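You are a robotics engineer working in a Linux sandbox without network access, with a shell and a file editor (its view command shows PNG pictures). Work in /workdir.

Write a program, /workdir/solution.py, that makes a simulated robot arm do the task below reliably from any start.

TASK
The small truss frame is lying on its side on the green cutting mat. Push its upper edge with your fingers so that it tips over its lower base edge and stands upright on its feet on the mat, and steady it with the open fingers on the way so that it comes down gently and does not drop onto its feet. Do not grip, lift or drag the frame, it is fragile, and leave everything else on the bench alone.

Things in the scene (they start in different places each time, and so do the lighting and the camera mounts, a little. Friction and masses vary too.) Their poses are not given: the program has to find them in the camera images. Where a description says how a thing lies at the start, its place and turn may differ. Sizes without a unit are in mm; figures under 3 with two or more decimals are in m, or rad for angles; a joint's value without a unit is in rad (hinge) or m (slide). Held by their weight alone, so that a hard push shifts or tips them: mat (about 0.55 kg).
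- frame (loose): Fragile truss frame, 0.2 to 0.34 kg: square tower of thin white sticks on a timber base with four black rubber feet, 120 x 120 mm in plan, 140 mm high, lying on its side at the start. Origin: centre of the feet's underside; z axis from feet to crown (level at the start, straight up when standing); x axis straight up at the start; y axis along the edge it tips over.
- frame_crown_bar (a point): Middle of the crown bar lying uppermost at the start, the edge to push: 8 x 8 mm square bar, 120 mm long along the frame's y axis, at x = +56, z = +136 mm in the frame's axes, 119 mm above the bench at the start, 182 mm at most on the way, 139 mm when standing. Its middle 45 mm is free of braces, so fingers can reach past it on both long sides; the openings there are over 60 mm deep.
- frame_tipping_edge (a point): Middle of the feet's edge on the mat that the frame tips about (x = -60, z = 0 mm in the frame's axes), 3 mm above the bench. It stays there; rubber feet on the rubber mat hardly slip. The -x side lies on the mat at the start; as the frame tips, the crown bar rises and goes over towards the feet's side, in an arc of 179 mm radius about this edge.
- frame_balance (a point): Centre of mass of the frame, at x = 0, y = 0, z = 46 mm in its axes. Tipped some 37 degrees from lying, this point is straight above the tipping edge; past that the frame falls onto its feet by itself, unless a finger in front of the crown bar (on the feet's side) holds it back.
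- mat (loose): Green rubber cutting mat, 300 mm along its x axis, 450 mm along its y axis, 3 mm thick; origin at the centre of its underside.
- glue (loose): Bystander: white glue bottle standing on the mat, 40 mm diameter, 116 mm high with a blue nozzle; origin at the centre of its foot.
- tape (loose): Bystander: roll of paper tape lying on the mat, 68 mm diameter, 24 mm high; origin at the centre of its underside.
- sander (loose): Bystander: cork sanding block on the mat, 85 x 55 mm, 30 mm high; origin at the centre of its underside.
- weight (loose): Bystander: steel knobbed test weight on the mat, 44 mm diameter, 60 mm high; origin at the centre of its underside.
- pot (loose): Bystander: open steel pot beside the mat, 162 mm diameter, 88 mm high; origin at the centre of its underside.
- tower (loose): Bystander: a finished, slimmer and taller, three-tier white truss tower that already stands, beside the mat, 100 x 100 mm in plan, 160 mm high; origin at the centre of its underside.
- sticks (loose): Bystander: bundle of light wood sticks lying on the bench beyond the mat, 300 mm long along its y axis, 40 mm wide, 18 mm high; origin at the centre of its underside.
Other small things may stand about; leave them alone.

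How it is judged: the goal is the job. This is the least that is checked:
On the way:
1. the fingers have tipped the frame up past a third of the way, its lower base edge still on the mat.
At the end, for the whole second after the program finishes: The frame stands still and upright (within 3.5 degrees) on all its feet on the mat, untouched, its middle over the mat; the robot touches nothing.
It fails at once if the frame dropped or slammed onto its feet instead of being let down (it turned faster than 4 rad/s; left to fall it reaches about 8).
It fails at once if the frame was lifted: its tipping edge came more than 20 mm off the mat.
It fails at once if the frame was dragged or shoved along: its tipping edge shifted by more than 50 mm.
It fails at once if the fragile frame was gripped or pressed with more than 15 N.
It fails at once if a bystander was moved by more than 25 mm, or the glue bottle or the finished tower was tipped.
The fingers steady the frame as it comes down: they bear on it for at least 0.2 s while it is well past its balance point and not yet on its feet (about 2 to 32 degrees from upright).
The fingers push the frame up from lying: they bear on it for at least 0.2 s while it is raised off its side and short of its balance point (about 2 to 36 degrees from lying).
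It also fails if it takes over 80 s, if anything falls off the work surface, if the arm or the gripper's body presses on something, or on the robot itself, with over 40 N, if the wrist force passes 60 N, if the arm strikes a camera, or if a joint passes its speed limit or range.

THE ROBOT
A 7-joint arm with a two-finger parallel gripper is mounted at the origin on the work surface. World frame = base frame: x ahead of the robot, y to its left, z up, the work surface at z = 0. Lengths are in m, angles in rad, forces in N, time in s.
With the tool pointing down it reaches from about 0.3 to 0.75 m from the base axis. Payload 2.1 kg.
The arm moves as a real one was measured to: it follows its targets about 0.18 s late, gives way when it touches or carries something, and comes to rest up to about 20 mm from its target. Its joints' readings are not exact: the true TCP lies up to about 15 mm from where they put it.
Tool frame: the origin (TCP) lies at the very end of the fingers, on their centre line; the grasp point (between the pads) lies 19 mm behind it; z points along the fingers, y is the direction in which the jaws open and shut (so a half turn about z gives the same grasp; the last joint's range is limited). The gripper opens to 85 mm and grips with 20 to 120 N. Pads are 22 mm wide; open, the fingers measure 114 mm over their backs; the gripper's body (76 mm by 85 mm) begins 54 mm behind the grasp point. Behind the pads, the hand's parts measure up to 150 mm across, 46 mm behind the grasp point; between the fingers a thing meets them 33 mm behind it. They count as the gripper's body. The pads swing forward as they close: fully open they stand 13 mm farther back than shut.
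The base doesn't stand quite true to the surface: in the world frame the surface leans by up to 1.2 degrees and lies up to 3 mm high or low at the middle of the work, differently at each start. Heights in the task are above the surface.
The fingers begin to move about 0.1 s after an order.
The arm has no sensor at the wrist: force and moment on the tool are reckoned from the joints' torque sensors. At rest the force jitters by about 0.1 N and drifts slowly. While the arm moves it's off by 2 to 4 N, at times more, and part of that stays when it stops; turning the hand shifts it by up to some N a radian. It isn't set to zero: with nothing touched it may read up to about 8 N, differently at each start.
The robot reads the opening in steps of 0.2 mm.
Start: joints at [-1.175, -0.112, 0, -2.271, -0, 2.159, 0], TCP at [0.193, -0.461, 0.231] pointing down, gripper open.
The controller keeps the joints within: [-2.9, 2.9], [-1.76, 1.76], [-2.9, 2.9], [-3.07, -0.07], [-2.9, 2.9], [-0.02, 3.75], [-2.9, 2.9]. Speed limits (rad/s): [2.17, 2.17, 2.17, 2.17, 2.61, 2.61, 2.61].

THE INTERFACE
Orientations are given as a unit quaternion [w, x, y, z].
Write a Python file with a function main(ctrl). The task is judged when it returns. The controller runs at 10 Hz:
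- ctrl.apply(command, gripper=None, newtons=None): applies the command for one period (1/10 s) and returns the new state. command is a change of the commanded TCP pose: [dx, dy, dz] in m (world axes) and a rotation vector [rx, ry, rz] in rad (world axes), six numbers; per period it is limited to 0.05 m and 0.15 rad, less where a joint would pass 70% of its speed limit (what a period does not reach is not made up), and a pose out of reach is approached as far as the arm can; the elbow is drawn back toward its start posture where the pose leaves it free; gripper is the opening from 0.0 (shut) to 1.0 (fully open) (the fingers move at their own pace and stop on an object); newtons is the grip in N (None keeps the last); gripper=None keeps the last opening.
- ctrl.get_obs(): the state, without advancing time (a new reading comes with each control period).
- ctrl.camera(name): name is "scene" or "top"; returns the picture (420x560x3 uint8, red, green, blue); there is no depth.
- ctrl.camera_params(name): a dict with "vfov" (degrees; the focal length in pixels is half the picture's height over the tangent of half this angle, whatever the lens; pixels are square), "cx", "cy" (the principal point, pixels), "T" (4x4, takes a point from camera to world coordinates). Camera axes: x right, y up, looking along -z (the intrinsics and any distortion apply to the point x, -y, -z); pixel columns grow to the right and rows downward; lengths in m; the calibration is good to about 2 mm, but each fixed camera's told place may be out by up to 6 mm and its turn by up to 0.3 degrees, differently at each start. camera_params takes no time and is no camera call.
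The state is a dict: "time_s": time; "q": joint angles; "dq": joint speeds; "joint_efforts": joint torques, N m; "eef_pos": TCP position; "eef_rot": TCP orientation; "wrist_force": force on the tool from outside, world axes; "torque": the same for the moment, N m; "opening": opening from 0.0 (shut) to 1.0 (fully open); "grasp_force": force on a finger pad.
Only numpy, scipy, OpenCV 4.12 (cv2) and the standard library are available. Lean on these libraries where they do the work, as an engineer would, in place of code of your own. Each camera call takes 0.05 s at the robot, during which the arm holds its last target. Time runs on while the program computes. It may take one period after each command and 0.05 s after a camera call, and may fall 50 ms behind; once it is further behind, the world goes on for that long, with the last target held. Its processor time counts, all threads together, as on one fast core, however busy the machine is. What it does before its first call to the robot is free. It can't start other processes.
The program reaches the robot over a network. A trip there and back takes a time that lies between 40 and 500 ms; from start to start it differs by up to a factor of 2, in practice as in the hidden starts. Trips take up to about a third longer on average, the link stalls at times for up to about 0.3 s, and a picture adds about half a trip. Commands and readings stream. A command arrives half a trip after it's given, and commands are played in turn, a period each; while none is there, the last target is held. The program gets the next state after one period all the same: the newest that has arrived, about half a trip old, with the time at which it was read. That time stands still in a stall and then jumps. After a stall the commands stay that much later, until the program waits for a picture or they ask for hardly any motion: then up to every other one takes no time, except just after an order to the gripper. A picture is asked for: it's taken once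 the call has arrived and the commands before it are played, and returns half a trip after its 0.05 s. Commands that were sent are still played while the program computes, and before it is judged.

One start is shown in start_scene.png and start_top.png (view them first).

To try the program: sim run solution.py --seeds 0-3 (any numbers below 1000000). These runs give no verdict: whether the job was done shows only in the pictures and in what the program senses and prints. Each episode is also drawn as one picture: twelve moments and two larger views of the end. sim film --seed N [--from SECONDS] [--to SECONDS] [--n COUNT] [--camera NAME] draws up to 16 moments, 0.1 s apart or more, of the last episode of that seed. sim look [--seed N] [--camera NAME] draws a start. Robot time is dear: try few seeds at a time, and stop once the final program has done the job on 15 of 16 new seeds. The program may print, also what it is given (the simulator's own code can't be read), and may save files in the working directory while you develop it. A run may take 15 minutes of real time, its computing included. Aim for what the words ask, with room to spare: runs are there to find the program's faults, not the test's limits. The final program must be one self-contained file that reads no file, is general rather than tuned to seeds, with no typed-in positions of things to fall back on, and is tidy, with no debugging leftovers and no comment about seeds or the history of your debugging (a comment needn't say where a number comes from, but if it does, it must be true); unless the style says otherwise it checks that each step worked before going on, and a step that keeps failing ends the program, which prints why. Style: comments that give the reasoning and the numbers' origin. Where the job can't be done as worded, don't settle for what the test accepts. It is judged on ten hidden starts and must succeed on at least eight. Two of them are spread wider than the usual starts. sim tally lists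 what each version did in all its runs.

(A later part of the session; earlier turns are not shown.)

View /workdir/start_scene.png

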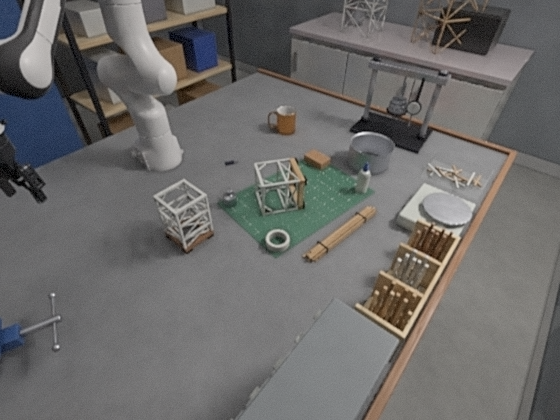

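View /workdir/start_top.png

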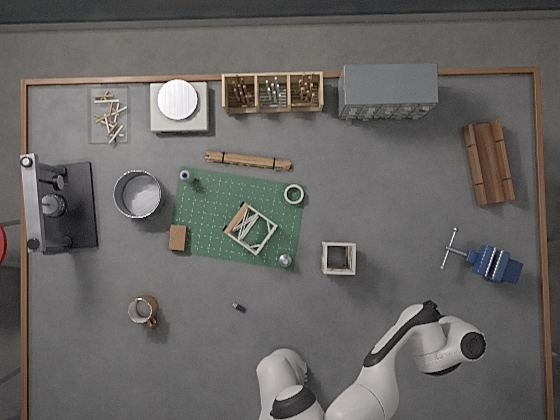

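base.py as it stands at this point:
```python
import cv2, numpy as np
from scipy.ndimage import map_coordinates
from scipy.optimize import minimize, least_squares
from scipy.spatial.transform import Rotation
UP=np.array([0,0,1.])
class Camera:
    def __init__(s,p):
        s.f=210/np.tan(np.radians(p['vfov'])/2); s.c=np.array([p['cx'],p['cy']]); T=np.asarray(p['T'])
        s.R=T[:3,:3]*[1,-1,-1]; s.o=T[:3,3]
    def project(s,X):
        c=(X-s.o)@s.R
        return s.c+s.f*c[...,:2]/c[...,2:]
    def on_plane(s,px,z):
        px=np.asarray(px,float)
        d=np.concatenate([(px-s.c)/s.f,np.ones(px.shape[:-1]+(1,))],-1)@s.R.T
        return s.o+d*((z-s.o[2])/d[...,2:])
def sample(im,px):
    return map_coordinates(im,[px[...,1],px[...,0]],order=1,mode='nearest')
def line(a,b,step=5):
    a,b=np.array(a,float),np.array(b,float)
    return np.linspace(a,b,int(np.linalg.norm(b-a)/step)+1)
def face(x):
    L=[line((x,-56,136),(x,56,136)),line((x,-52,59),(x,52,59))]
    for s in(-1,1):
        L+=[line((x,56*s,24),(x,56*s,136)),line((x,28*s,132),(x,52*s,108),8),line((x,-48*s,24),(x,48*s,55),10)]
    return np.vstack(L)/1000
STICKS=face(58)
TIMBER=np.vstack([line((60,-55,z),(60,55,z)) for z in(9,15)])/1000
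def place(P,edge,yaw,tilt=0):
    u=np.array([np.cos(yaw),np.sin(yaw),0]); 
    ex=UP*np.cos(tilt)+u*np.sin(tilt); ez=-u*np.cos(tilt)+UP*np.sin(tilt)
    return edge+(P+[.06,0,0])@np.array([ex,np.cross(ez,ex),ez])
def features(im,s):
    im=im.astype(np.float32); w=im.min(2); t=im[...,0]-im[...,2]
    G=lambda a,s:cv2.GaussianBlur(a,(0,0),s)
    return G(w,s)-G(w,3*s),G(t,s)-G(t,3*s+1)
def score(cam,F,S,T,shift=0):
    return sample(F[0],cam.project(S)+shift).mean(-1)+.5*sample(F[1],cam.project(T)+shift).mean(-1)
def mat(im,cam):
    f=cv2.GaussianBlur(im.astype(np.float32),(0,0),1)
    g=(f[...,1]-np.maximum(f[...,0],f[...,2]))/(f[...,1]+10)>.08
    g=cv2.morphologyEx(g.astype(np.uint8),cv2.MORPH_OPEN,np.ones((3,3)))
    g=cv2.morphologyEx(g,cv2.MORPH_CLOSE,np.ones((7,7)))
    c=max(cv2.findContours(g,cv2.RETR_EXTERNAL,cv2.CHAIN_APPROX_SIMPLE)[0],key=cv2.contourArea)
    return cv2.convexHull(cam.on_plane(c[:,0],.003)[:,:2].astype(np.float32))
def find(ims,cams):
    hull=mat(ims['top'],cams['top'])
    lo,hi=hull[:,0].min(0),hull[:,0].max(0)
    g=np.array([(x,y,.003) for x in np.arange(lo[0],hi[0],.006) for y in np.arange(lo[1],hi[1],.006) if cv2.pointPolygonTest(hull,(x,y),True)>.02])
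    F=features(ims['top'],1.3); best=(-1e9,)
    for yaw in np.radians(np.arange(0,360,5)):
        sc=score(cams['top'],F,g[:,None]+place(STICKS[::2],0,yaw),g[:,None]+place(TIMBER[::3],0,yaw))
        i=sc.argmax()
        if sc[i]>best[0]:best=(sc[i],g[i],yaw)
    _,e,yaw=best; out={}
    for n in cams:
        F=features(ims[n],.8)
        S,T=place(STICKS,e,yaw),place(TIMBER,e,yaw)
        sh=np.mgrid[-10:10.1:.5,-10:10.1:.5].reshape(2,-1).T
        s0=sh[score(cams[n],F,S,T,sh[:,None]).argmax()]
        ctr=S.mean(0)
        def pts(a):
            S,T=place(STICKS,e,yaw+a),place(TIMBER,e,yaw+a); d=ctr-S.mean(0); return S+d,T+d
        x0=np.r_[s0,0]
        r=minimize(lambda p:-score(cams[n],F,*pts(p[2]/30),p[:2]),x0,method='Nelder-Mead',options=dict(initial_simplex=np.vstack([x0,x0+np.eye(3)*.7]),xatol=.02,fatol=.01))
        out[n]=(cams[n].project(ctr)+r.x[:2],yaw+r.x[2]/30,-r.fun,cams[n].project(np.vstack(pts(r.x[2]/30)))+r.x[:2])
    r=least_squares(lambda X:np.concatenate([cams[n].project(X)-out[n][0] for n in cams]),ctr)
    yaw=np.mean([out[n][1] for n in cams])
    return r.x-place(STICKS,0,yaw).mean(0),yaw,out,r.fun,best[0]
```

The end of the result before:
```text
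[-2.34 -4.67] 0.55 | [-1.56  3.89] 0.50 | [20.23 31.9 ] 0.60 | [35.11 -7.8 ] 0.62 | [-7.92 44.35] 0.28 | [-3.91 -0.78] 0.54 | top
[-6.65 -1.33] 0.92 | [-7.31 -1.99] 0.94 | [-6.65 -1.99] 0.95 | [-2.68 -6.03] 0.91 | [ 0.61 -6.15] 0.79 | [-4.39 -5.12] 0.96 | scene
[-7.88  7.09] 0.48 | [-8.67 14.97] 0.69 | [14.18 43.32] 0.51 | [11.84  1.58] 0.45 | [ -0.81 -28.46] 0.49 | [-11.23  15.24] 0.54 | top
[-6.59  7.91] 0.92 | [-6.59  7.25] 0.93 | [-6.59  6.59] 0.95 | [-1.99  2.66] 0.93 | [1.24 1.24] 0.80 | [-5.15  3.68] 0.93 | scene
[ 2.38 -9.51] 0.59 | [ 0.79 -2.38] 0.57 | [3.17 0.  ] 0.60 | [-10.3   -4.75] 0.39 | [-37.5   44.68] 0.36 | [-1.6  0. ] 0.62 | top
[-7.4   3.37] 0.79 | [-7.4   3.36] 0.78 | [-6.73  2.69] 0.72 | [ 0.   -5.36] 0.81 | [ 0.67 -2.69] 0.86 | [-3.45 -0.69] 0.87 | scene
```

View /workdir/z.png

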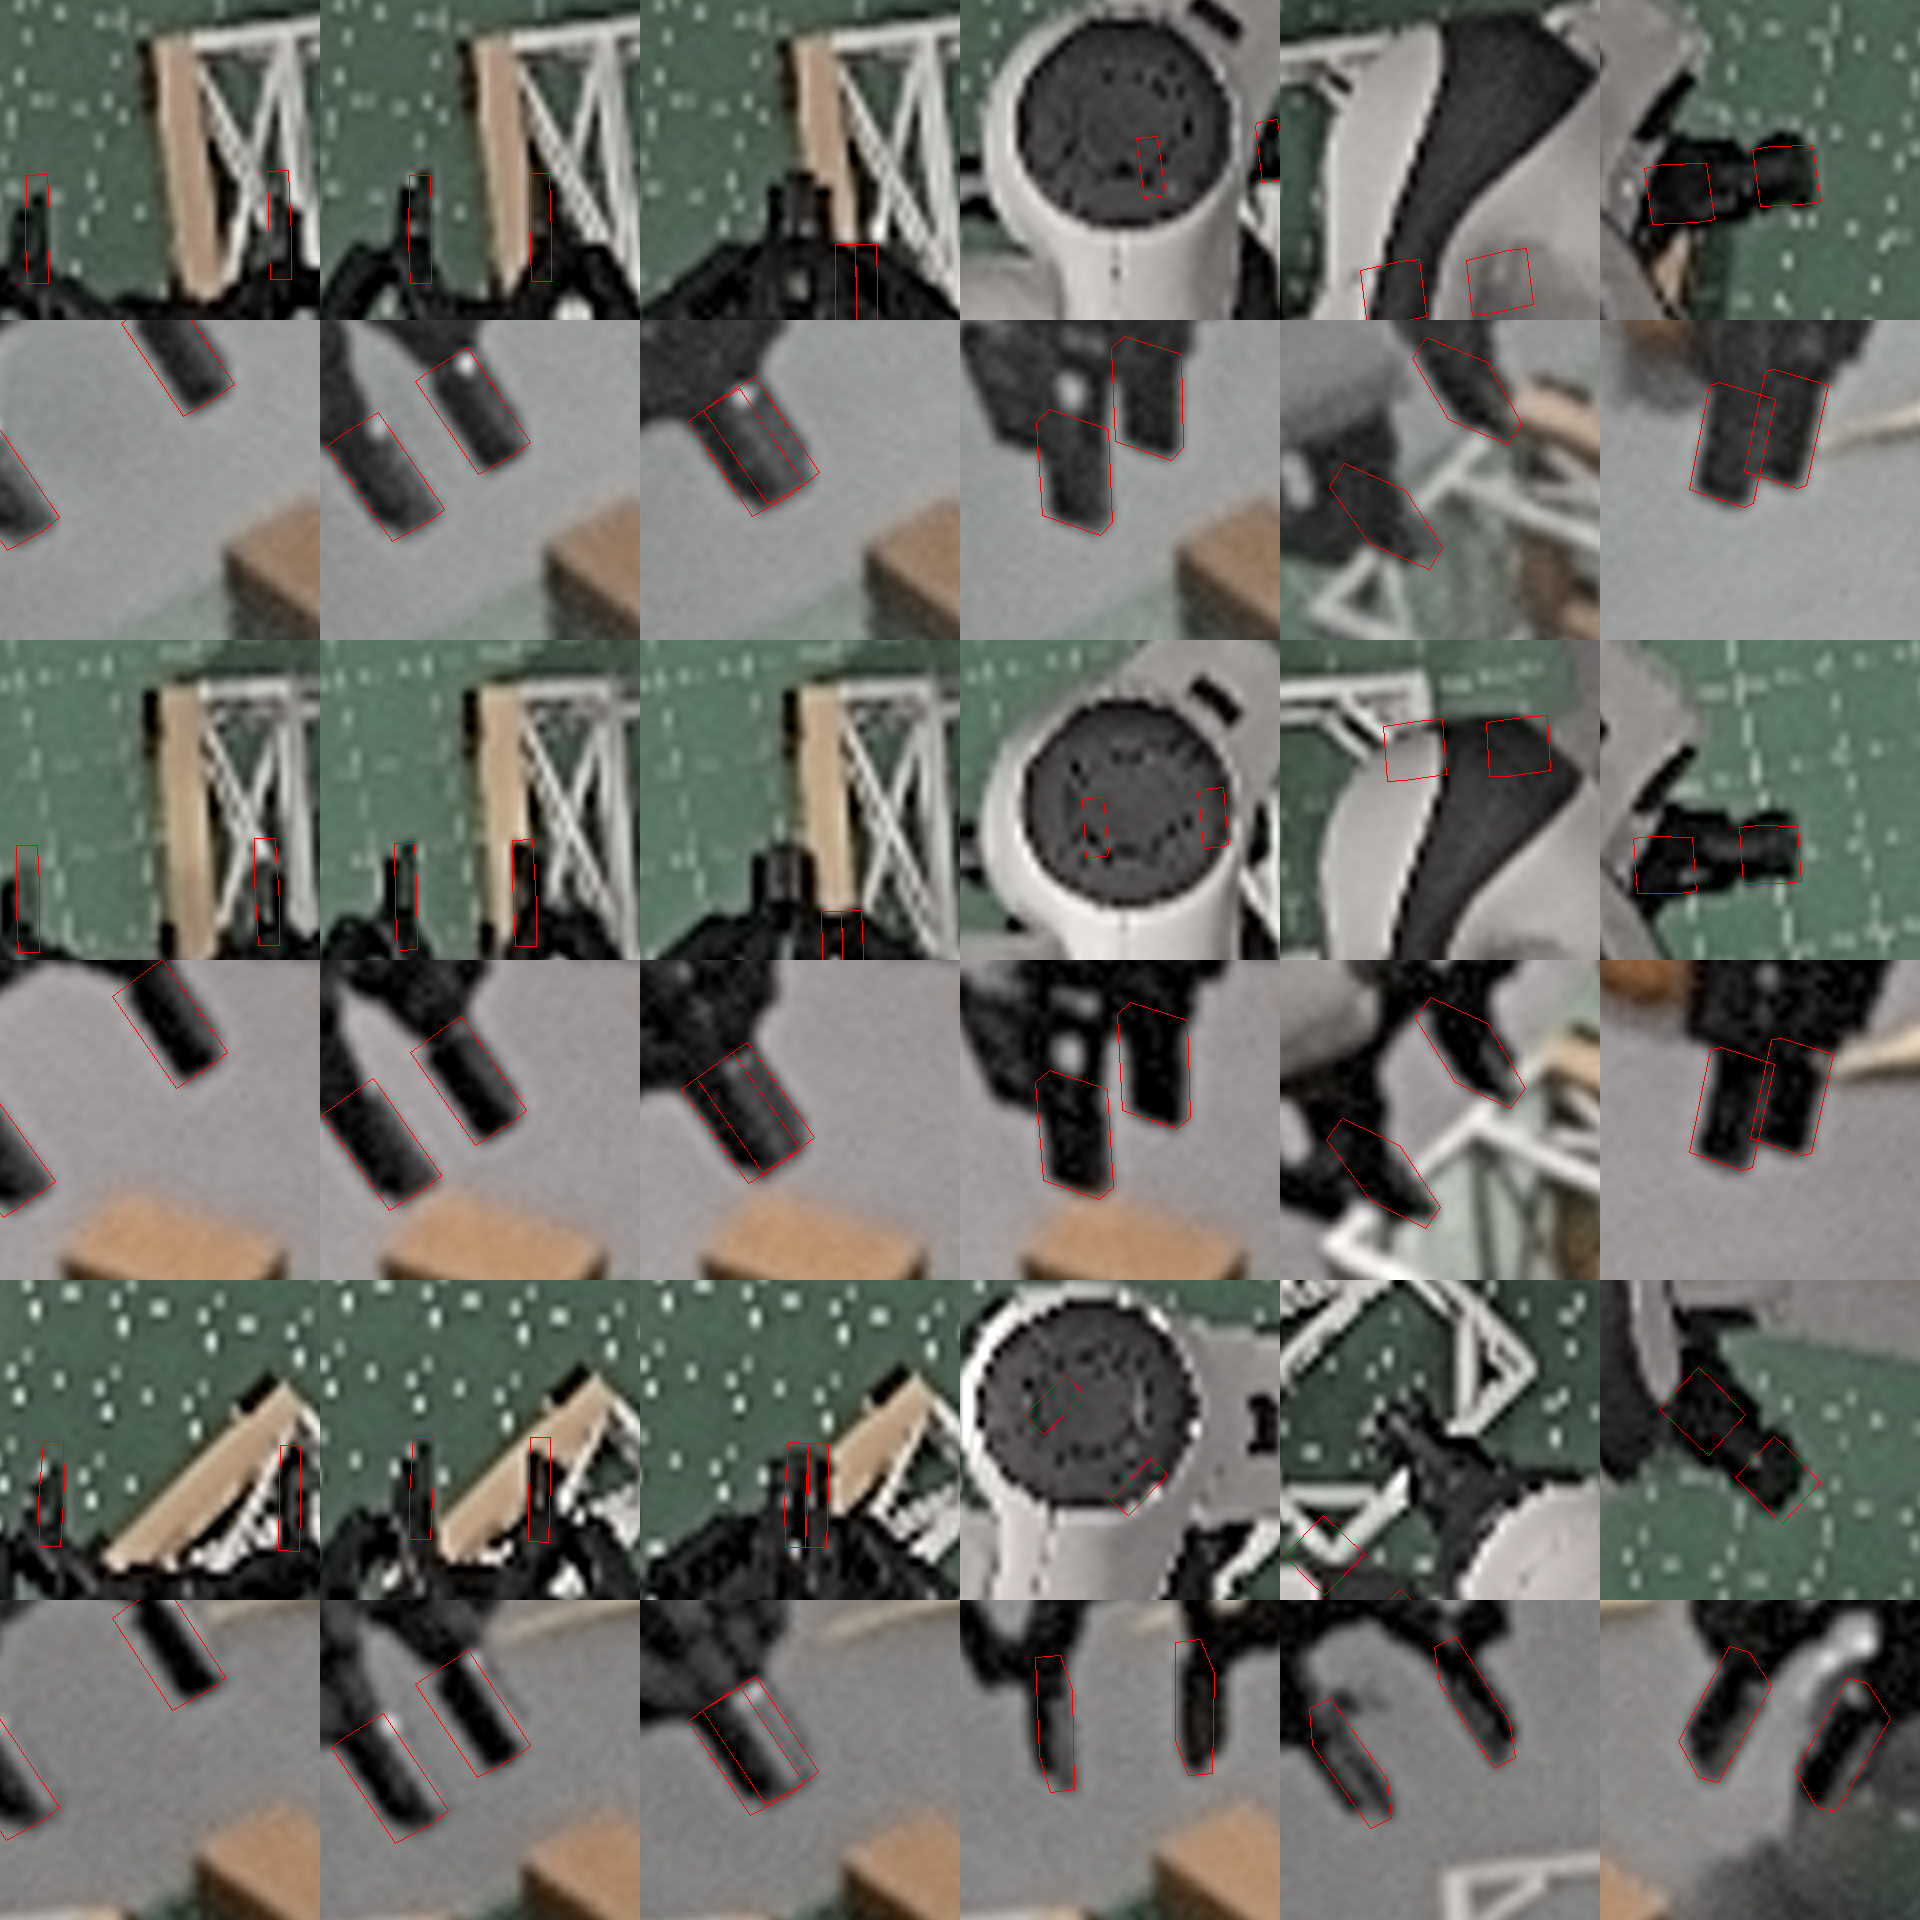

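```bash
cd /workdir; cat > solution.py <<'E'
"""Stand the lying truss frame on its feet without gripping it.

The open fingers straddle the uppermost crown bar and travel along the arc that
the bar describes about the tipping edge. Up to the balance point the rear finger
pushes; past it the bar leans on the front finger, which lets the frame down.

Camera mounts and joint readings are each out by more than the 11 mm of room
beside a pad, so the frame and the fingertips are measured with the same cameras:
the cameras' errors then cancel in the difference.

Terms: `yaw` is the heading from crown to feet of the lying frame, which is the
way to push; `tilt` is 0 lying and pi/2 standing; the "seen" world is the one the
cameras report and the "read" world the one the joints report. Units: m, rad, s, N.
"""
import itertools
from collections import deque

import cv2
import numpy as np
from scipy.ndimage import map_coordinates
from scipy.optimize import least_squares, minimize
from scipy.spatial.transform import Rotation, Slerp

UP = np.array([0.0, 0.0, 1.0])
PERIOD = 0.1
STROKE = 0.085                          # the jaws' full opening
MAT_TOP = 0.003
STANDING = np.pi / 2

# In the frame's axes, from the task.
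BAR = np.array([0.056, 0.0, 0.136])
EDGE = np.array([-0.060, 0.0, 0.0])

# The bar rides this far behind the fingertips: about half way to the linkage,
# which it would meet at 52 mm.
DEPTH = 0.025
# Wide to get on and off the 8 mm bar (17 mm of room a side). Narrow over the
# balance point, where the frame crosses the play by itself: 15 mm or so on a
# 179 mm radius is 5 degrees, which leaves it under 1 rad/s.
WIDE_GAP, NARROW_GAP = 0.042, 0.026
# An upright pad could wedge the bar against the tipping edge: the line between
# them is 40 degrees off level when lying and 50 when standing, about the friction
# angle of rubber. Leaning the hand towards that line makes the pad slide instead.
LEAN_LYING, LEAN_STANDING = np.radians(-20), np.radians(14)
TRAVEL_HEIGHT = 0.29                    # well over the 160 mm tower
# Tipping takes about 1 N and the moving arm misreads by 2 to 4 N, so a change of
# this size is a collision; the frame bears 15 N.
FORCE_LIMIT = 8.0


class StepFailed(Exception):
    """A step's check did not pass; the message says why."""


# ------------------------------------------------------------------ geometry

def heading(yaw):
    return np.array([np.cos(yaw), np.sin(yaw), 0.0])


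def place(points, edge, yaw, tilt=0.0):
    """World positions of points in the frame's axes, given its tipping edge."""
    x = UP * np.cos(tilt) + heading(yaw) * np.sin(tilt)
    z = UP * np.sin(tilt) - heading(yaw) * np.cos(tilt)
    return edge + (points - EDGE) @ np.array([x, np.cross(z, x), z])


def hand_rotation(yaw, lean=0.0):
    """Fingers down, jaws opening along `yaw`, the wrist leant that way by `lean`."""
    z = -UP * np.cos(lean) - heading(yaw) * np.sin(lean)
    y = UP * np.sin(lean) - heading(yaw) * np.cos(lean)
    if np.sin(yaw) < 0:                 # the half turn that keeps joint 7 mid-range
        y = -y
    return Rotation.from_matrix(np.column_stack([np.cross(y, z), y, z]))


def tool_rotation(obs):
    return Rotation.from_quat(np.roll(obs["eef_rot"], -1))


def dotted(*segments):
    """Points every 5 mm along segments given in mm, returned in m."""
    return np.vstack([np.linspace(a, b, int(np.linalg.norm(np.subtract(b, a)) / 5) + 1)
                      for a, b in segments]) / 1000


# What faces upward, and so shows bright, as (white points, timber points). Outer
# sizes are the task's; ring, braces and timber were measured in the pictures.
SIDE_MODEL = (
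    dotted(((58, -56, 136), (58, 56, 136)), ((58, -52, 59), (58, 52, 59)),
           *[segment for s in (-1, 1) for segment in (
               ((58, 56 * s, 24), (58, 56 * s, 136)),
               ((58, 28 * s, 132), (58, 52 * s, 108)),
               ((58, -48 * s, 24), (58, 48 * s, 55)))]),
    dotted(*[((60, -55, z), (60, 55, z)) for z in (9, 15)]))
CROWN_MODEL = (
    dotted(*[segment for s in (-56, 56) for segment in (
        ((s, -56, 138), (s, 56, 138)), ((-56, s, 138), (56, s, 138)))]),
    dotted(*[segment for s in (-52, 52) for segment in (
        ((s, -52, 19), (s, 52, 19)), ((-52, s, 19), (52, s, 19)))]))


# -------------------------------------------------------------------- vision

class Camera:
    """A fixed pinhole camera; `empty` is its first picture, without the hand."""

    def __init__(self, ctrl, name):
        self.ctrl, self.name = ctrl, name
        self.empty = self.picture()
        params = ctrl.camera_params(name)
        pose = np.asarray(params["T"])
        self.focal = self.empty.shape[0] / 2 / np.tan(np.radians(params["vfov"]) / 2)
        self.centre = np.array([params["cx"], params["cy"]])
        self.axes, self.origin = pose[:3, :3] * [1, -1, -1], pose[:3, 3]

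    def picture(self):
        return self.ctrl.camera(self.name).astype(np.float32)

    def project(self, points):
        local = (points - self.origin) @ self.axes
        return self.centre + self.focal * local[..., :2] / local[..., 2:]

    def on_plane(self, pixels, height):
        rays = np.c_[(pixels - self.centre) / self.focal, np.ones(len(pixels))] @ self.axes.T
        return self.origin + rays * (height - self.origin[2]) / rays[:, 2:]


def blur(image, sigma):
    return cv2.GaussianBlur(image, (0, 0), sigma)


def triangulate(cameras, pixels, guess):
    """The point that best meets the cameras' rays, and its worst miss in pixels."""
    fit = least_squares(lambda point: np.concatenate(
        [cam.project(point) - px for cam, px in zip(cameras, pixels)]), guess)
    return fit.x, np.abs(fit.fun).max()


class FrameView:
    """A picture filtered for thin white and timber-coloured bars."""

    def __init__(self, camera, image, sigma=0.8):
        self.camera = camera
        white, timber = image.min(axis=2), image[..., 0] - image[..., 2]
        self.ridges = (blur(white, sigma) - blur(white, 3 * sigma),
                       0.5 * (blur(timber, sigma) - blur(timber, 3 * sigma + 1)))

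    def score(self, model, edge, yaw, tilt=0.0, shift=0.0):
        """Mean ridge contrast under the model; broadcasts over `edge` or `shift`."""
        total = 0.0
        for ridge, points in zip(self.ridges, model):
            px = self.camera.project(place(points, edge, yaw, tilt)) + shift
            total += map_coordinates(ridge, [px[..., 1], px[..., 0]], order=1).mean(axis=-1)
        return total

    def align(self, model, edge, yaw, tilt):
        """Fit the model near a pose: (pixel of its middle, yaw, score)."""
        middle = model[0].mean(axis=0)
        pivot = place(middle, edge, yaw, tilt)
        shifts = np.mgrid[-10:10.1:0.5, -10:10.1:0.5].reshape(2, -1).T
        start = np.r_[shifts[self.score(model, edge, yaw, tilt, shifts[:, None]).argmax()], 0]

        def cost(p):
            turned = yaw + np.radians(p[2])
            return -self.score(model, pivot - place(middle, 0, turned, tilt), turned, tilt, p[:2])

        fit = minimize(cost, start, method="Nelder-Mead", options={
            "initial_simplex": np.vstack([start, start + np.diag([0.7, 0.7, 2.0])]),
            "xatol": 0.03, "fatol": 0.01})
        return self.camera.project(pivot) + fit.x[:2], yaw + np.radians(fit.x[2]), -fit.fun


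def find_mat(top):
    """Outline of the green mat on the bench, as a convex polygon."""
    red, green, blue = cv2.split(blur(top.empty, 1))
    mask = ((green - np.maximum(red, blue)) / (green + 10) > 0.08).astype(np.uint8)
    mask = cv2.morphologyEx(mask, cv2.MORPH_OPEN, np.ones((3, 3)))
    mask = cv2.morphologyEx(mask, cv2.MORPH_CLOSE, np.ones((7, 7)))
    contours, _ = cv2.findContours(mask, cv2.RETR_EXTERNAL, cv2.CHAIN_APPROX_SIMPLE)
    if contours:
        outline = top.on_plane(max(contours, key=cv2.contourArea)[:, 0], MAT_TOP)
        hull = cv2.convexHull(outline[:, :2].astype(np.float32))
        if cv2.contourArea(hull) > 0.5 * 0.300 * 0.450:
            return hull
    raise StepFailed("the green mat is not in the top picture")


def fit_frame(cameras, images, model, edge, yaw, tilt):
    """Refine a rough pose of the frame in both pictures: (seen edge, yaw)."""
    pixels, yaws, scores = zip(*[FrameView(cam, image).align(model, edge, yaw, tilt)
                                 for cam, image in zip(cameras, images)])
    middle = model[0].mean(axis=0)
    point, miss = triangulate(cameras, pixels, place(middle, edge, yaw, tilt))
    print("frame fit", np.round(scores, 1), round(miss, 2), np.degrees(yaws).round(1))
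    # The mounts' stated errors put the two rays up to about 4 pixels apart.
    if min(scores) < 7 or miss > 4.5 or np.ptp(yaws) > np.radians(6):
        raise StepFailed("the two pictures do not agree on the frame")
    return point - place(middle, 0, np.mean(yaws), tilt), np.mean(yaws)


def find_lying_frame(cameras, mat):
    """Search the whole mat, every way round, for the lying frame: (seen edge, yaw)."""
    images = [cam.picture() for cam in cameras]
    low, high = mat[:, 0].min(axis=0), mat[:, 0].max(axis=0)
    spots = np.array([(x, y, MAT_TOP) for x in np.arange(low[0], high[0], 0.006)
                      for y in np.arange(low[1], high[1], 0.006)
                      if cv2.pointPolygonTest(mat, (x, y), True) > 0.02])
    yaws = np.radians(np.arange(0, 360, 5))
    view = FrameView(cameras[0], images[0], sigma=1.3)
    sparse = [points[::3] for points in SIDE_MODEL]
    scores = np.array([view.score(sparse, spots[:, None], yaw) for yaw in yaws])
    i, j = np.unravel_index(scores.argmax(), scores.shape)
    return fit_frame(cameras, images, SIDE_MODEL, spots[j], yaws[i], 0.0)


def measure_tilt(camera, edge, yaw):
    """How far the frame is raised, from one picture."""
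    view = FrameView(camera, camera.picture())
    tilts = np.radians(np.arange(0, 50))
    shifts = np.mgrid[-3:4, -3:4].reshape(2, -1).T[:, None]
    return tilts[np.argmax([view.score(SIDE_MODEL, edge, yaw, t, shifts).max() for t in tilts])]


def finger_boxes(opening, length, margin=0.0):
    """Corners of the two fingertips in tool axes: 22 mm wide, about 8 mm thick."""
    inner = opening * STROKE / 2
    end = -0.013 * opening ** 3         # the pads swing back by 13 mm, mostly near full open
    return [np.array(list(itertools.product(
        (-0.011 - margin, 0.011 + margin),
        (side * (inner - margin), side * (inner + 0.008 + margin)),
        (end + margin, end - length)))) for side in (-1, 1)]


def find_fingertips(camera, obs, offset):
    """Pixel of the true TCP, searched around the read TCP plus `offset`.

    The black fingers' outline is matched to how much darker the picture is than
    the one without the hand, which takes the background's pattern out.
    """
    zoom, half, search = 4, 24, 10
    tcp, rotation = obs["eef_pos"] + offset, tool_rotation(obs)
    centre = np.round(camera.project(tcp))
    size = 2 * (half + search) + 1
    now, before = [cv2.getRectSubPix(image.mean(axis=2), (size, size), tuple(centre)) + 5
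                   for image in (camera.picture(), camera.empty)]
    ratio = now / before
    ratio = np.clip(ratio / np.percentile(ratio, 65), 0, 1).astype(np.float32)
    ratio = cv2.resize(ratio, None, fx=zoom, fy=zoom, interpolation=cv2.INTER_CUBIC)

    def draw(boxes):
        canvas = np.zeros(((2 * half + 1) * zoom,) * 2, np.float32)
        for box in boxes:
            px = (camera.project(tcp + rotation.apply(box)) - centre + half + 0.5) * zoom - 0.5
            cv2.fillConvexPoly(canvas, cv2.convexHull(np.round(px * 16).astype(np.int32)), 1, shift=4)
        return canvas

    # Only the tips and 10 mm around them are compared; the linkage is not modelled.
    template = 1 - blur(draw(finger_boxes(obs["opening"], 0.060)), 0.6 * zoom)
    mask = draw(finger_boxes(obs["opening"], 0.022, margin=0.010))
    match = cv2.matchTemplate(ratio, template, cv2.TM_CCOEFF_NORMED, mask=mask)
    _, quality, _, corner = cv2.minMaxLoc(np.nan_to_num(match, posinf=0, neginf=0))
    print("fingers", camera.name, round(quality, 2), np.array(corner) / zoom - search)
    if quality < 0.55:
        raise StepFailed(f"the fingertips are not clear in the {camera.name} picture")
    return camera.project(tcp) + np.array(corner) / zoom - search


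# -------------------------------------------------------------------- motion

class Arm:
    """Streams TCP poses (read world) and trims out the arm's sag and friction."""

    # Per period. Link and arm delay a correction by 0.4 to 0.9 s; an integrator
    # with a time constant of 1.1 s stays calm with that.
    GAIN = 0.09

    def __init__(self, ctrl):
        self.ctrl, self.obs = ctrl, ctrl.get_obs()
        self.position, self.rotation = np.array(self.obs["eef_pos"]), tool_rotation(self.obs)
        self.sent = self.position, self.rotation
        self.trim = np.zeros(6)
        self.recent = deque(maxlen=10)
        self.gap = WIDE_GAP
        self.rest_force = None          # set while the fingers are at the frame

    def step(self, position, rotation, trim=True):
        self.position, self.rotation = position, rotation
        self.recent.append((position, rotation))
        target = position + self.trim[:3], Rotation.from_rotvec(self.trim[3:]) * rotation
        command = np.r_[target[0] - self.sent[0], (target[1] * self.sent[1].inv()).as_rotvec()]
        self.sent, last_time = target, self.obs["time_s"]
        self.obs = self.ctrl.apply(command, gripper=self.gap / STROKE)
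        if trim and self.obs["time_s"] > last_time:
            # Compare with the nearest pose of the last second, so that being late
            # along the path, by however much, does not count as being off it.
            at = self.obs["eef_pos"]
            near, turn = min(self.recent, key=lambda pose: np.linalg.norm(pose[0] - at))
            error = np.r_[near - at, (turn * tool_rotation(self.obs).inv()).as_rotvec()]
            limit = np.repeat([0.025, 0.15], 3)
            self.trim = np.clip(self.trim + self.GAIN * error, -limit, limit)
        if self.rest_force is not None:
            force = np.linalg.norm(self.obs["wrist_force"] - self.rest_force)
            if force > FORCE_LIMIT:
                self.rest_force = None
                raise StepFailed(f"the fingers met {force:.0f} N")

    def move(self, position, rotation, speed):
        """Straight, eased move at a mean speed; only slow moves are trimmed."""
        start, turn = self.position, Slerp([0, 1], Rotation.concatenate([self.rotation, rotation]))
        angle = (rotation * self.rotation.inv()).magnitude()
        seconds = max(np.linalg.norm(position - start) / speed, angle / 0.5, 0.5)
        for s in ease(seconds):
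            self.step(start + s * (position - start), turn(s), trim=speed < 0.05)

    def wait(self, seconds):
        for _ in range(round(seconds / PERIOD)):
            self.step(self.position, self.rotation, trim=False)

    def settle(self):
        """Trim until the TCP has read within 2 mm for three periods."""
        close = 0
        for _ in range(35):
            self.step(self.position, self.rotation)
            error = np.linalg.norm(self.obs["eef_pos"] - self.position)
            close = close + 1 if error < 0.002 else 0
            if close == 3:
                return
        if error > 0.005:
            raise StepFailed(f"the arm stays {error * 1000:.0f} mm from its target")

    def rise(self):
        self.move(np.r_[self.position[:2], TRAVEL_HEIGHT], self.rotation, 0.12)


def ease(seconds):
    """Progress from 0 to 1, one value a period, starting and ending at rest."""
    count = int(np.ceil(seconds / PERIOD))
    return (1 - np.cos(np.pi * np.arange(1, count + 1) / count)) / 2


class Arc:
    """Hand poses (read world) that keep the crown bar midway between the pads."""

    def __init__(self, edge, yaw):
        self.edge, self.yaw = edge, yaw
        self.leans = self.reachable(0.0, LEAN_LYING), self.reachable(STANDING, LEAN_STANDING)

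    def reachable(self, tilt, lean):
        """As much of `lean` as keeps the wrist within reach.

        The wrist is about 0.25 m up the tool from the bar, and upright the tool
        reaches 0.75 m from the base axis.
        """
        bar = place(BAR, self.edge, self.yaw, tilt)
        for part in np.linspace(lean, 0, 11):
            wrist = bar + 0.25 * np.sin(part) * heading(self.yaw)
            if np.hypot(*wrist[:2]) < 0.75:
                break
        return part

    def pose(self, tilt, depth=DEPTH):
        rotation = hand_rotation(self.yaw, np.interp(tilt, [0, STANDING], self.leans))
        return place(BAR, self.edge, self.yaw, tilt) + rotation.apply([0, 0, depth]), rotation

    def follow(self, arm, start, stop, seconds):
        for s in ease(seconds):
            tilt = start + s * (stop - start)
            arm.gap = np.interp(np.degrees(tilt), [3, 22, 78, 90],
                                [WIDE_GAP, NARROW_GAP, NARROW_GAP, WIDE_GAP])
            arm.step(*self.pose(tilt))


# --------------------------------------------------------------------- steps

def retry(action, tries=3):
    """Repeat a measurement that may fail on one noisy picture."""
    for _ in range(tries - 1):
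        try:
            return action()
        except StepFailed as reason:
            print(f"Looking again: {reason}.")
    return action()


def measure_hand_offset(arm, cameras, edge, yaw):
    """Seen minus read position of the TCP, for work at the crown bar."""
    # From above the wrist hides upright fingers, so pitch them 45 degrees away from
    # the base. Do it over the free mat where the frame is to stand: a plain background.
    spot = np.r_[(edge + 0.075 * heading(yaw))[:2], 0.21]
    across = np.arctan2(spot[1], spot[0]) + np.pi / 2
    pitched = Rotation.from_rotvec(-np.pi / 4 * heading(across)) * hand_rotation(across)
    arm.rise()
    arm.move(np.r_[spot[:2], TRAVEL_HEIGHT], pitched, 0.2)
    arm.move(spot, pitched, 0.1)
    arm.wait(1.2)

    def look_with_both():
        arm.wait(0.2)
        tcp = arm.obs["eef_pos"]
        seen, miss = triangulate(cameras, [find_fingertips(cam, arm.obs, 0) for cam in cameras], tcp)
        print("offset", ((seen - tcp) * 1000).round(1), round(miss, 2))
        if miss > 4.5:
            raise StepFailed("the two pictures do not agree on the fingertips")
        return seen - tcp

    offset = retry(look_with_both)

    # The joints' error changes by some 5 mm with posture. Upright over the bar the
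    # scene camera still sees the tips, and corrects the offset across its ray.
    arm.move(place(BAR, edge, yaw) - offset + 0.06 * UP, hand_rotation(yaw), 0.1)
    arm.wait(1.2)

    def look_from_side():
        arm.wait(0.2)
        scene, expected = cameras[1], arm.obs["eef_pos"] + offset
        slip = find_fingertips(scene, arm.obs, offset) - scene.project(expected)
        distance = (expected - scene.origin) @ scene.axes[:, 2]
        change = scene.axes[:, :2] @ slip * distance / scene.focal
        print("change", (change * 1000).round(1))
        if np.linalg.norm(change) > 0.015:
            raise StepFailed("the fingertips are not where the first look put them")
        return offset + change

    return retry(look_from_side)


def stand_frame(arm, scene, seen_edge, arc):
    """Straddle the bar, push the frame up, let it down and draw the fingers off."""
    check_tilt = np.radians(27)         # short of the balance point: can still be undone
    arm.move(*arc.pose(0.0, depth=-0.020), 0.045)
    arm.settle()
    arm.rest_force = np.array(arm.obs["wrist_force"])
    arm.move(*arc.pose(0.0), 0.018)
    arc.follow(arm, 0.0, check_tilt, 5.5)
    arm.wait(0.5)
    tilt = measure_tilt(scene, seen_edge, arc.yaw)
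    print("tilt", np.degrees(tilt))
    arc.follow(arm, check_tilt, STANDING, 13.0)
    arm.wait(0.8)
    arm.move(*arc.pose(STANDING, depth=-0.030), 0.03)
    arm.rest_force = None


def confirm_standing(arm, cameras, mat, edge, yaw):
    """Clear the cameras' view and check that the crown is where a standing frame's is."""
    arm.rise()
    inward = np.r_[0.33 * edge[:2] / np.hypot(*edge[:2]), TRAVEL_HEIGHT]
    arm.move(inward, hand_rotation(yaw), 0.15)
    arm.wait(0.6)

    def look():
        images = [cam.picture() for cam in cameras]
        new_edge, new_yaw = fit_frame(cameras, images, CROWN_MODEL, edge, yaw, STANDING)
        middle = place(np.zeros(3), new_edge, new_yaw, STANDING)
        print("final", ((new_edge - edge) * 1000).round(1), np.degrees(new_yaw - yaw).round(1))
        if abs(new_edge[2] - edge[2]) > 0.012 or cv2.pointPolygonTest(mat, tuple(middle[:2]), False) < 0:
            raise StepFailed("the frame is not seen standing on the mat")
        return np.linalg.norm((new_edge - edge)[:2])

    return retry(look)


def main(ctrl):
    cameras = [Camera(ctrl, "top"), Camera(ctrl, "scene")]
    arm = Arm(ctrl)
    try:
        mat = find_mat(cameras[0])
        edge, yaw = retry(lambda: find_lying_frame(cameras, mat))
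        offset = measure_hand_offset(arm, cameras, edge, yaw)
        stand_frame(arm, cameras[1], edge, Arc(edge - offset, yaw))
        shift = confirm_standing(arm, cameras, mat, edge, yaw)
        print(f"The frame stands; its tipping edge is {shift * 1000:.0f} mm from where it lay.")
    except StepFailed as reason:
        print(f"Stopped: {reason}.")
E
cat > harness_tail.py <<'E'

import pickle, os
_main = main
class _Rec:
    def __init__(s,c): s.c=c; s.log=[]; s.pics=[]; s.o=c.get_obs()
    def get_obs(s): return s.c.get_obs()
    def camera_params(s,n): return s.c.camera_params(n)
    def camera(s,n):
        im=s.c.camera(n); s.pics.append((n,im,s.o,len(s.log))); return im
    def apply(s,cmd,gripper=None,newtons=None):
        s.o=s.c.apply(cmd,gripper,newtons); a=_A[0]
        s.log.append((a.position,a.rotation.as_quat(),a.trim.copy(),a.rest_force,s.o)); return s.o
_A=[];_ARC=[]
_ai=Arm.__init__
def _init(s,c): _ai(s,c); _A.append(s)
Arm.__init__=_init
_ci=Arc.__init__
def _cinit(s,*a): _ci(s,*a); _ARC.append((s.edge,s.yaw,s.leans))
Arc.__init__=_cinit
def main(ctrl):
    r=_Rec(ctrl)
    try: _main(r)
    finally:
        P={n:ctrl.camera_params(n) for n in('top','scene')}
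        key='%d'%(P['top']['T'][0][3]*1e6)
        pickle.dump(dict(log=r.log,pics=r.pics,P=P,arc=_ARC),open('d3/%s.pkl'%key,'wb'))
        F=[np.linalg.norm(l[4]['wrist_force']-l[3]) for l in r.log if l[3] is not None]
        print('rec',key,'maxF %.1f'%max(F+[0]),[(e.round(3),np.degrees(y).round(),np.degrees(l).round()) for e,y,l in _ARC])
E
mkdir -p d3; cat solution.py harness_tail.py > dev.py; sim run dev.py --seeds 0-1
```

```text
seed 0: ran (48.11 s, 0.78 s of it while the program computed)
  peaks (forces smoothed over 0.04 s; joint_speed as a share of its limit): {'wrist_N': 2.11, 'joint_speed': 0.5}
  printed:
    frame fit [40.7 25.1] 1.03 [96.8 97.1]
    fingers top 0.58 [0.25 0.75]
    fingers scene 0.94 [-2.75 -1.  ]
    offset [-4.8 -2.8  3.1] 0.83
    fingers scene 0.81 [ 1.75 -1.25]
    change [2.2 4.3 2.3]
    tilt 45.0
    frame fit [52.  34.9] 0.94 [97.4 97.7]
    final [0.2 1.  3.6] 0.6
    The frame stands; its tipping edge is 1 mm from where it lay.
    rec 461389 maxF 5.3 [(array([ 0.546, -0.017,  0.008]), np.float64(97.0), array([-20.,  14.]))]
seed 1: ran (46.63 s, 0.72 s of it while the program computed)
  peaks (forces smoothed over 0.04 s; joint_speed as a share of its limit): {'wrist_N': 1.51, 'joint_speed': 0.52}
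  printed:
    frame fit [38.4 28.5] 0.45 [92.5 92.5]
    fingers top 0.63 [-2.25  4.5 ]
    fingers scene 0.92 [-2.75  2.5 ]
    offset [-14.3   7.6 -17.9] 0.22
    fingers scene 0.87 [1.75 0.  ]
    change [ 3.6  2.6 -0. ]
    tilt 45.0
    frame fit [52.7 35.5] 0.21 [91.3 91.4]
    final [0.8 2.8 3.1] -1.1
    The frame stands; its tipping edge is 3 mm from where it lay.
    rec 474717 maxF 4.5 [(array([ 0.562, -0.021,  0.006]), np.float64(92.0), array([-20.,  14.]))]
seed 0 drawn, picture: /workdir/pics/film_15_0.png
seed 1 drawn, picture: /workdir/pics/film_15_1.png
2 run
```

View /workdir/pics/film_15_0.png

```bash
cd /workdir; cat > a2.py <<'E'
import sys,pickle,numpy as np
from solution import *
np.set_printoptions(precision=1,suppress=True,linewidth=200)
d=pickle.load(open('d3/%s.pkl'%sys.argv[1],'rb')); e,yaw,_=d['arc'][-1]; u=heading(yaw); v=np.cross(UP,u)
for i,(p,q,tr,rf,o) in enumerate(d['log']):
    if rf is None or i%4: continue
    c=o['eef_pos']-tool_rotation(o).apply([0,0,DEPTH])-e
    print(i,'%.2f tilt %.1f rad %.1f lat %.1f'%(o['time_s'],139.54-np.degrees(np.arctan2(c[2],c@u)),np.hypot(c[2],c@u)*1e3-178.75,c@v*1e3),tr[:3]*1e3,np.degrees(tr[3:]),'F',np.array([u,v,UP])@(o['wrist_force']-rf),'gap %.0f'%(o['opening']*85),o['grasp_force'])
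E
python3 a2.py 461389; sim film --seed 0 --from 18 --to 42 --n 16 --camera scene
```

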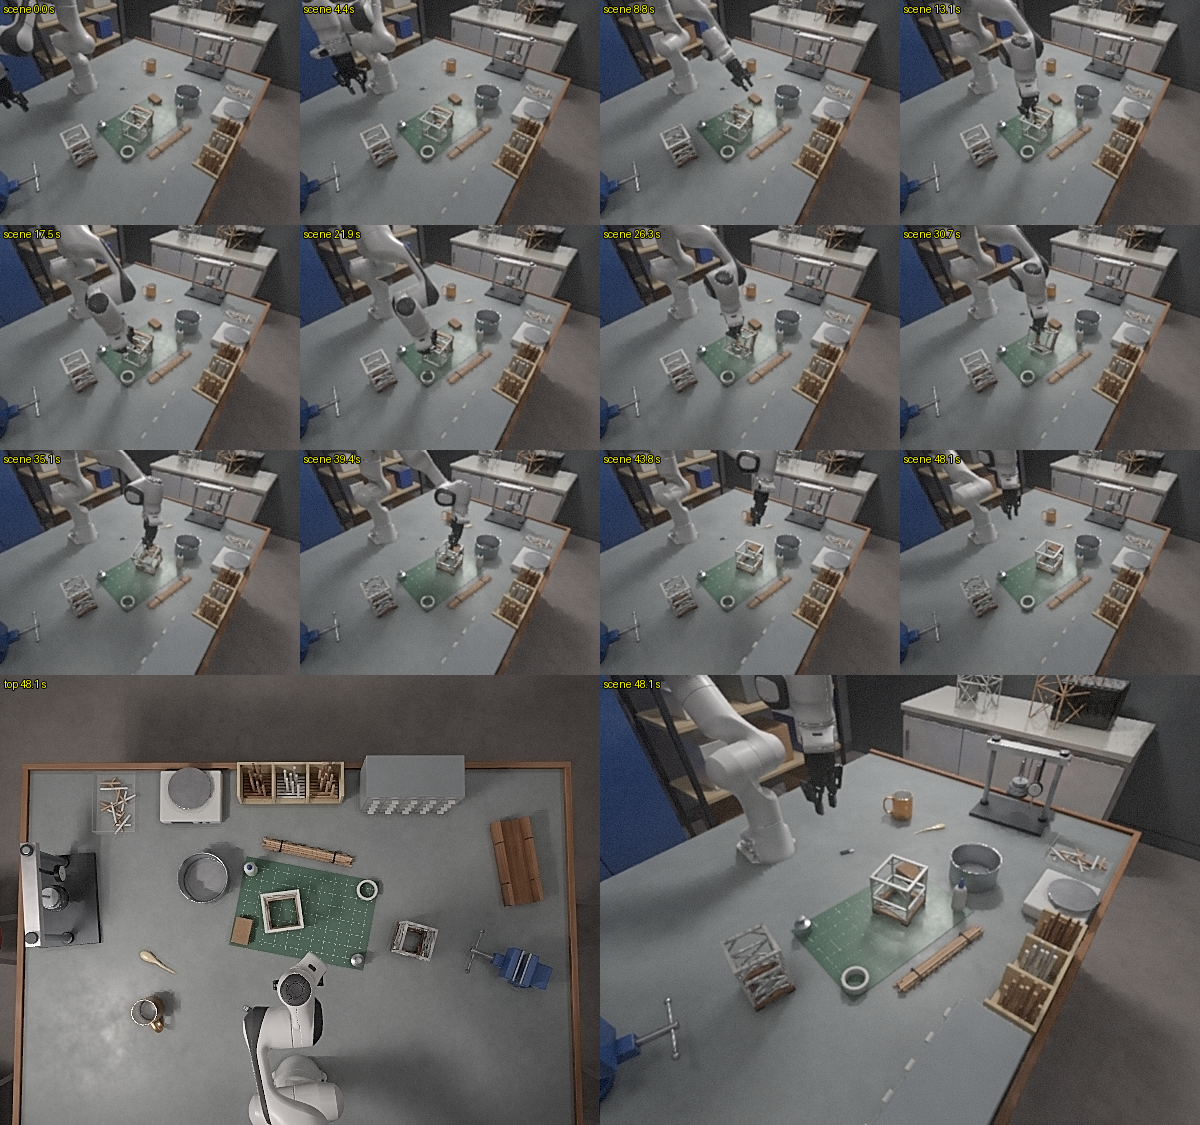

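```text
140 17.68 tilt 5.5 rad 40.7 lat -2.4 [ 0.2 -3.   6.1] [-1.  -0.1 -0. ] F [ 0.2  0.4 -0.2] gap 42 0.0
144 18.04 tilt 5.5 rad 41.8 lat -3.1 [-0.8 -2.6  6.2] [-1.2 -0.  -0.4] F [ 1.8 -1.8  2. ] gap 42 0.0
148 18.48 tilt 5.3 rad 39.8 lat -3.5 [-2.1 -2.1  6.1] [-1.3  0.  -0.7] F [ 0.9 -2.   3. ] gap 42 0.0
152 18.88 tilt 4.7 rad 33.2 lat -2.2 [-3.3 -1.9  6.4] [-1.3  0.1 -0.9] F [ 0.  -1.8  2. ] gap 42 0.0
156 19.27 tilt 4.0 rad 24.7 lat -0.0 [-3.8 -1.9  6.5] [-1.3  0.1 -1. ] F [ 1.8 -1.5  1.9] gap 42 0.0
160 19.67 tilt 3.2 rad 16.2 lat 2.3 [-3.5 -2.   6.1] [-1.3  0.1 -1. ] F [ 2.7 -1.4  3.6] gap 42 0.0
164 20.04 tilt 2.6 rad 9.8 lat 4.0 [-2.3 -2.5  5.9] [-1.1  0.2 -1. ] F [ 2.8 -1.2  3.3] gap 42 0.0
168 20.45 tilt 1.6 rad 5.1 lat 3.8 [-0.8 -3.1  5.7] [-1.   0.2 -1. ] F [ 0.6 -2.   1.8] gap 42 0.0
172 20.87 tilt 1.3 rad 4.2 lat 3.8 [ 0.6 -3.1  4.6] [-0.9  0.1 -1. ] F [ 1.3 -2.4  2.1] gap 42 0.0
176 21.26 tilt 1.6 rad 3.4 lat 2.6 [ 1.7 -2.   3.6] [-0.9  0.1 -1. ] F [ 1.6 -1.4  3. ] gap 42 0.0
180 21.62 tilt 2.3 rad 1.7 lat -0.0 [ 2.2 -1.2  3. ] [-1.1  0.1 -1. ] F [ 1.2 -1.3  0.7] gap 42 0.0
184 22.07 tilt 3.1 rad -0.4 lat -3.2 [ 1.6 -1.1  2.7] [-1.2  0.1 -0.9] F [ 1.5 -1.   2.7] gap 41 0.0
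188 22.48 tilt 5.0 rad -0.0 lat -5.2 [ 0.5 -1.3  2.9] [-1.2  0.1 -0.9] F [ 1.2 -1.6  1.1] gap 38 0.27073352015577257
192 22.88 tilt 7.2 rad 0.9 lat -5.1 [-1.3 -1.5  2.7] [-1.1  0.1 -0.8] F [ 1.5 -1.6  2.2] gap 36 0.7108744885772467
196 23.21 tilt 9.8 rad 2.0 lat -4.9 [-3.1 -1.4  2.3] [-0.9  0.2 -0.8] F [ 1.4 -0.8  2.3] gap 34 0.5391139187850058
200 23.68 tilt 13.5 rad 1.4 lat -3.5 [-4.8 -1.2  1.7] [-0.8  0.2 -0.8] F [-0.7 -0.4  2.4] gap 31 0.31168639892712235
204 24.06 tilt 16.7 rad -0.4 lat -1.5 [-5.9 -0.9  1.6] [-0.9  0.3 -0.8] F [-0.4 -2.2 -0.2] gap 29 0.3444203292019665
208 24.47 tilt 19.8 rad -1.9 lat 0.0 [-6.  -1.   1.8] [-0.9  0.2 -0.8] F [ 0.7 -0.3  1.6] gap 27 0.26369362603873014
212 24.88 tilt 22.2 rad -2.4 lat 0.7 [-5.8 -1.3  2.5] [-1.1  0.1 -0.8] F [ 0.9 -0.3  1.2] gap 26 0.22448995616286993
216 25.23 tilt 24.2 rad -2.4 lat 0.8 [-5.4 -1.6  3.3] [-1.3 -0.  -0.9] F [ 0.4 -0.8  0.5] gap 26 0.18129900796338916
220 25.68 tilt 25.9 rad -2.1 lat 0.7 [-5.1 -1.9  4.1] [-1.4 -0.1 -0.9] F [ 0.7 -1.9  1.8] gap 26 0.12223127530887723
224 26.04 tilt 26.6 rad -1.8 lat 0.9 [-5.  -2.   4.3] [-1.4 -0.1 -0.9] F [ 1.3 -1.6  3.3] gap 26 0.09772341465577483
228 26.92 tilt 26.7 rad -1.2 lat 1.2 [-4.8 -1.9  4.5] [-1.4 -0.2 -0.9] F [-0.2 -0.4  0.8] gap 26 0.0953803164884448
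232 27.47 tilt 26.7 rad -1.1 lat 1.2 [-4.5 -1.8  4.9] [-1.5 -0.2 -0.9] F [ 0.2 -0.7  0.9] gap 26 0.09336937568150461
236 27.84 tilt 27.0 rad -1.0 lat 1.0 [-4.1 -1.6  5.4] [-1.5 -0.3 -0.9] F [ 1.  -0.   0.7] gap 26 0.09171072277240455
240 28.27 tilt 27.7 rad -0.6 lat 0.6 [-3.7 -1.7  5.7] [-1.5 -0.4 -0.9] F [ 1.2 -0.1  0.4] gap 26 0.09108189144171774
244 28.42 tilt 28.0 rad -0.4 lat 0.5 [-3.5 -1.7  5.8] [-1.5 -0.4 -0.9] F [ 1.3 -1.2  1.2] gap 26 0.08951821597293019
248 29.07 tilt 29.6 rad 0.0 lat 0.1 [-3.5 -1.7  5.8] [-1.5 -0.4 -0.9] F [ 0.8 -1.1  0.9] gap 26 0.07759829401038587
252 29.47 tilt 30.9 rad 0.2 lat -0.1 [-3.5 -1.6  5.8] [-1.5 -0.5 -0.9] F [ 0.9 -1.7  0.2] gap 26 0.07579374709166586
256 29.87 tilt 32.6 rad 0.3 lat -0.2 [-3.5 -1.6  5.7] [-1.5 -0.5 -0.9] F [ 1.8 -0.7  1.4] gap 26 0.0652384985005483
260 30.15 tilt 33.9 rad 0.3 lat -0.3 [-3.6 -1.5  5.7] [-1.5 -0.5 -0.9] F [ 1.3 -1.7  1.8] gap 26 0.053639435791410506
264 30.62 tilt 36.4 rad 0.1 lat -0.4 [-3.7 -1.6  5.6] [-1.5 -0.6 -0.9] F [ 0.9 -1.3  1. ] gap 26 0.024866914318408817
268 31.05 tilt 38.8 rad -0.1 lat -0.3 [-3.8 -1.7  5.6] [-1.4 -0.6 -0.9] F [ 0.4 -1.3  0.5] gap 26 0.0
272 31.45 tilt 41.4 rad -0.3 lat -0.1 [-3.9 -1.8  5.6] [-1.4 -0.6 -0.9] F [ 1.2 -1.1  0.7] gap 26 0.06422001693863422
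276 31.82 tilt 43.8 rad -0.5 lat -0.0 [-3.8 -1.9  5.7] [-1.4 -0.7 -0.9] F [ 1.1 -1.3  1.6] gap 26 0.09251284645870328
280 32.26 tilt 46.8 rad -0.5 lat 0.1 [-3.8 -2.   5.8] [-1.4 -0.8 -0.9] F [ 1.5 -1.1  0.7] gap 26 0.11783821159042418
284 32.64 tilt 49.6 rad -0.4 lat 0.2 [-3.7 -2.   6. ] [-1.4 -0.8 -0.9] F [-0.3 -1.   1.6] gap 26 0.13985016499646008
288 33.07 tilt 52.7 rad -0.4 lat 0.3 [-3.6 -2.3  6.1] [-1.3 -0.9 -0.9] F [ 1.8 -1.   1.5] gap 26 0.16049770172685385
292 33.46 tilt 55.7 rad -0.3 lat 0.4 [-3.4 -2.2  6.3] [-1.3 -1.  -0.9] F [ 1.7 -1.5 -0.4] gap 26 0.17966581508517265
296 33.87 tilt 58.7 rad -0.3 lat 0.4 [-3.2 -2.4  6.4] [-1.2 -1.  -0.8] F [ 1.1 -0.4  1.8] gap 26 0.19911566516384482
300 34.26 tilt 61.8 rad -0.2 lat 0.5 [-3.  -2.5  6.6] [-1.1 -1.1 -0.8] F [ 1.  -1.9  0.8] gap 26 0.22015620139427483
304 34.61 tilt 64.4 rad 0.4 lat 0.7 [-2.8 -2.6  6.6] [-1.1 -1.2 -0.8] F [ 2.1 -1.7  0.2] gap 26 0.23622530163265765
308 35.05 tilt 67.5 rad 1.5 lat 1.4 [-2.4 -2.6  6.3] [-1.1 -1.2 -0.8] F [ 1.7 -2.  -0.7] gap 26 0.2559576428029686
312 35.47 tilt 70.3 rad 2.8 lat 2.3 [-1.8 -2.6  5.6] [-1.  -1.2 -0.8] F [ 0.8 -1.  -0.3] gap 26 0.273966605309397
316 35.87 tilt 72.7 rad 4.3 lat 3.4 [-0.8 -3.   4.5] [-0.9 -1.1 -0.7] F [ 1.6 -0.3  0.1] gap 26 0.28929944266565144
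320 36.25 tilt 75.1 rad 4.7 lat 3.9 [ 0.6 -3.5  3. ] [-0.8 -1.1 -0.7] F [ 2.  -2.3 -0. ] gap 26 0.3888717060908675
324 36.67 tilt 77.8 rad 3.7 lat 3.8 [ 2.  -4.   1.6] [-0.7 -1.  -0.7] F [ 2.6 -0.6  0.7] gap 27 0.6420158129185438
328 37.06 tilt 80.1 rad 2.3 lat 3.8 [ 3.4 -4.5  0.6] [-0.6 -0.9 -0.7] F [ 2.3 -2.3  0.1] gap 30 0.7805189397186041
332 37.40 tilt 82.0 rad 1.2 lat 3.8 [ 4.8 -4.8  0.1] [-0.7 -0.8 -0.7] F [ 1.8 -2.7  0.7] gap 33 0.4848072293680161
336 37.87 tilt 84.3 rad -0.3 lat 3.8 [ 6.2 -4.7 -0.1] [-0.8 -0.7 -0.8] F [ 2.5 -1.3  1.6] gap 35 0.8945987652987242
340 38.27 tilt 85.2 rad -4.2 lat 3.4 [ 7.5 -4.2  0.5] [-0.9 -0.6 -0.8] F [-0.3 -3.2 -0.4] gap 37 0.0
344 38.65 tilt 86.7 rad -4.2 lat 1.5 [ 8.3 -3.1  1.8] [-0.9 -0.6 -0.8] F [ 2.  -0.9 -1.1] gap 39 0.0
348 39.02 tilt 87.8 rad -3.2 lat -0.4 [ 8.5 -2.2  2.8] [-0.9 -0.6 -0.8] F [ 1.6 -1.5  0.1] gap 40 0.0
352 39.44 tilt 88.8 rad -1.7 lat -1.7 [ 8.  -1.7  3.5] [-1.  -0.5 -0.8] F [ 0.8 -1.5  0.2] gap 41 0.0
356 39.85 tilt 89.5 rad -0.6 lat -2.3 [ 7.2 -1.5  3.8] [-1.1 -0.4 -0.8] F [ 2.2 -1.3  0.8] gap 42 0.0
360 40.24 tilt 89.8 rad -0.0 lat -2.2 [ 7.2 -1.5  3.8] [-1.1 -0.4 -0.8] F [ 1.  -1.4 -0.5] gap 42 0.0
364 40.65 tilt 89.8 rad 0.1 lat -1.9 [ 7.2 -1.5  3.8] [-1.1 -0.4 -0.8] F [ 2.4 -1.2  0.5] gap 42 0.0
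368 41.02 tilt 89.7 rad -0.0 lat -1.9 [ 6.5 -1.4  3.8] [-1.2 -0.2 -0.9] F [ 2.7 -0.5  0.3] gap 42 0.0
372 41.47 tilt 89.6 rad 1.7 lat -2.5 [ 5.7 -1.2  3.7] [-1.3 -0.1 -0.9] F [ 1.9 -1.7 -0.7] gap 42 0.0
376 41.88 tilt 88.7 rad 9.8 lat -5.6 [ 4.5 -1.4  3.5] [-1.3 -0.1 -1. ] F [ 1.3 -2.3 -0.4] gap 42 0.0
380 42.27 tilt 86.3 rad 25.3 lat -6.3 [ 2.3 -1.7  3. ] [-1.1 -0.1 -1.1] F [ 0.3 -0.4 -1. ] gap 42 0.0
picture: /workdir/pics/part_0_0.png
```

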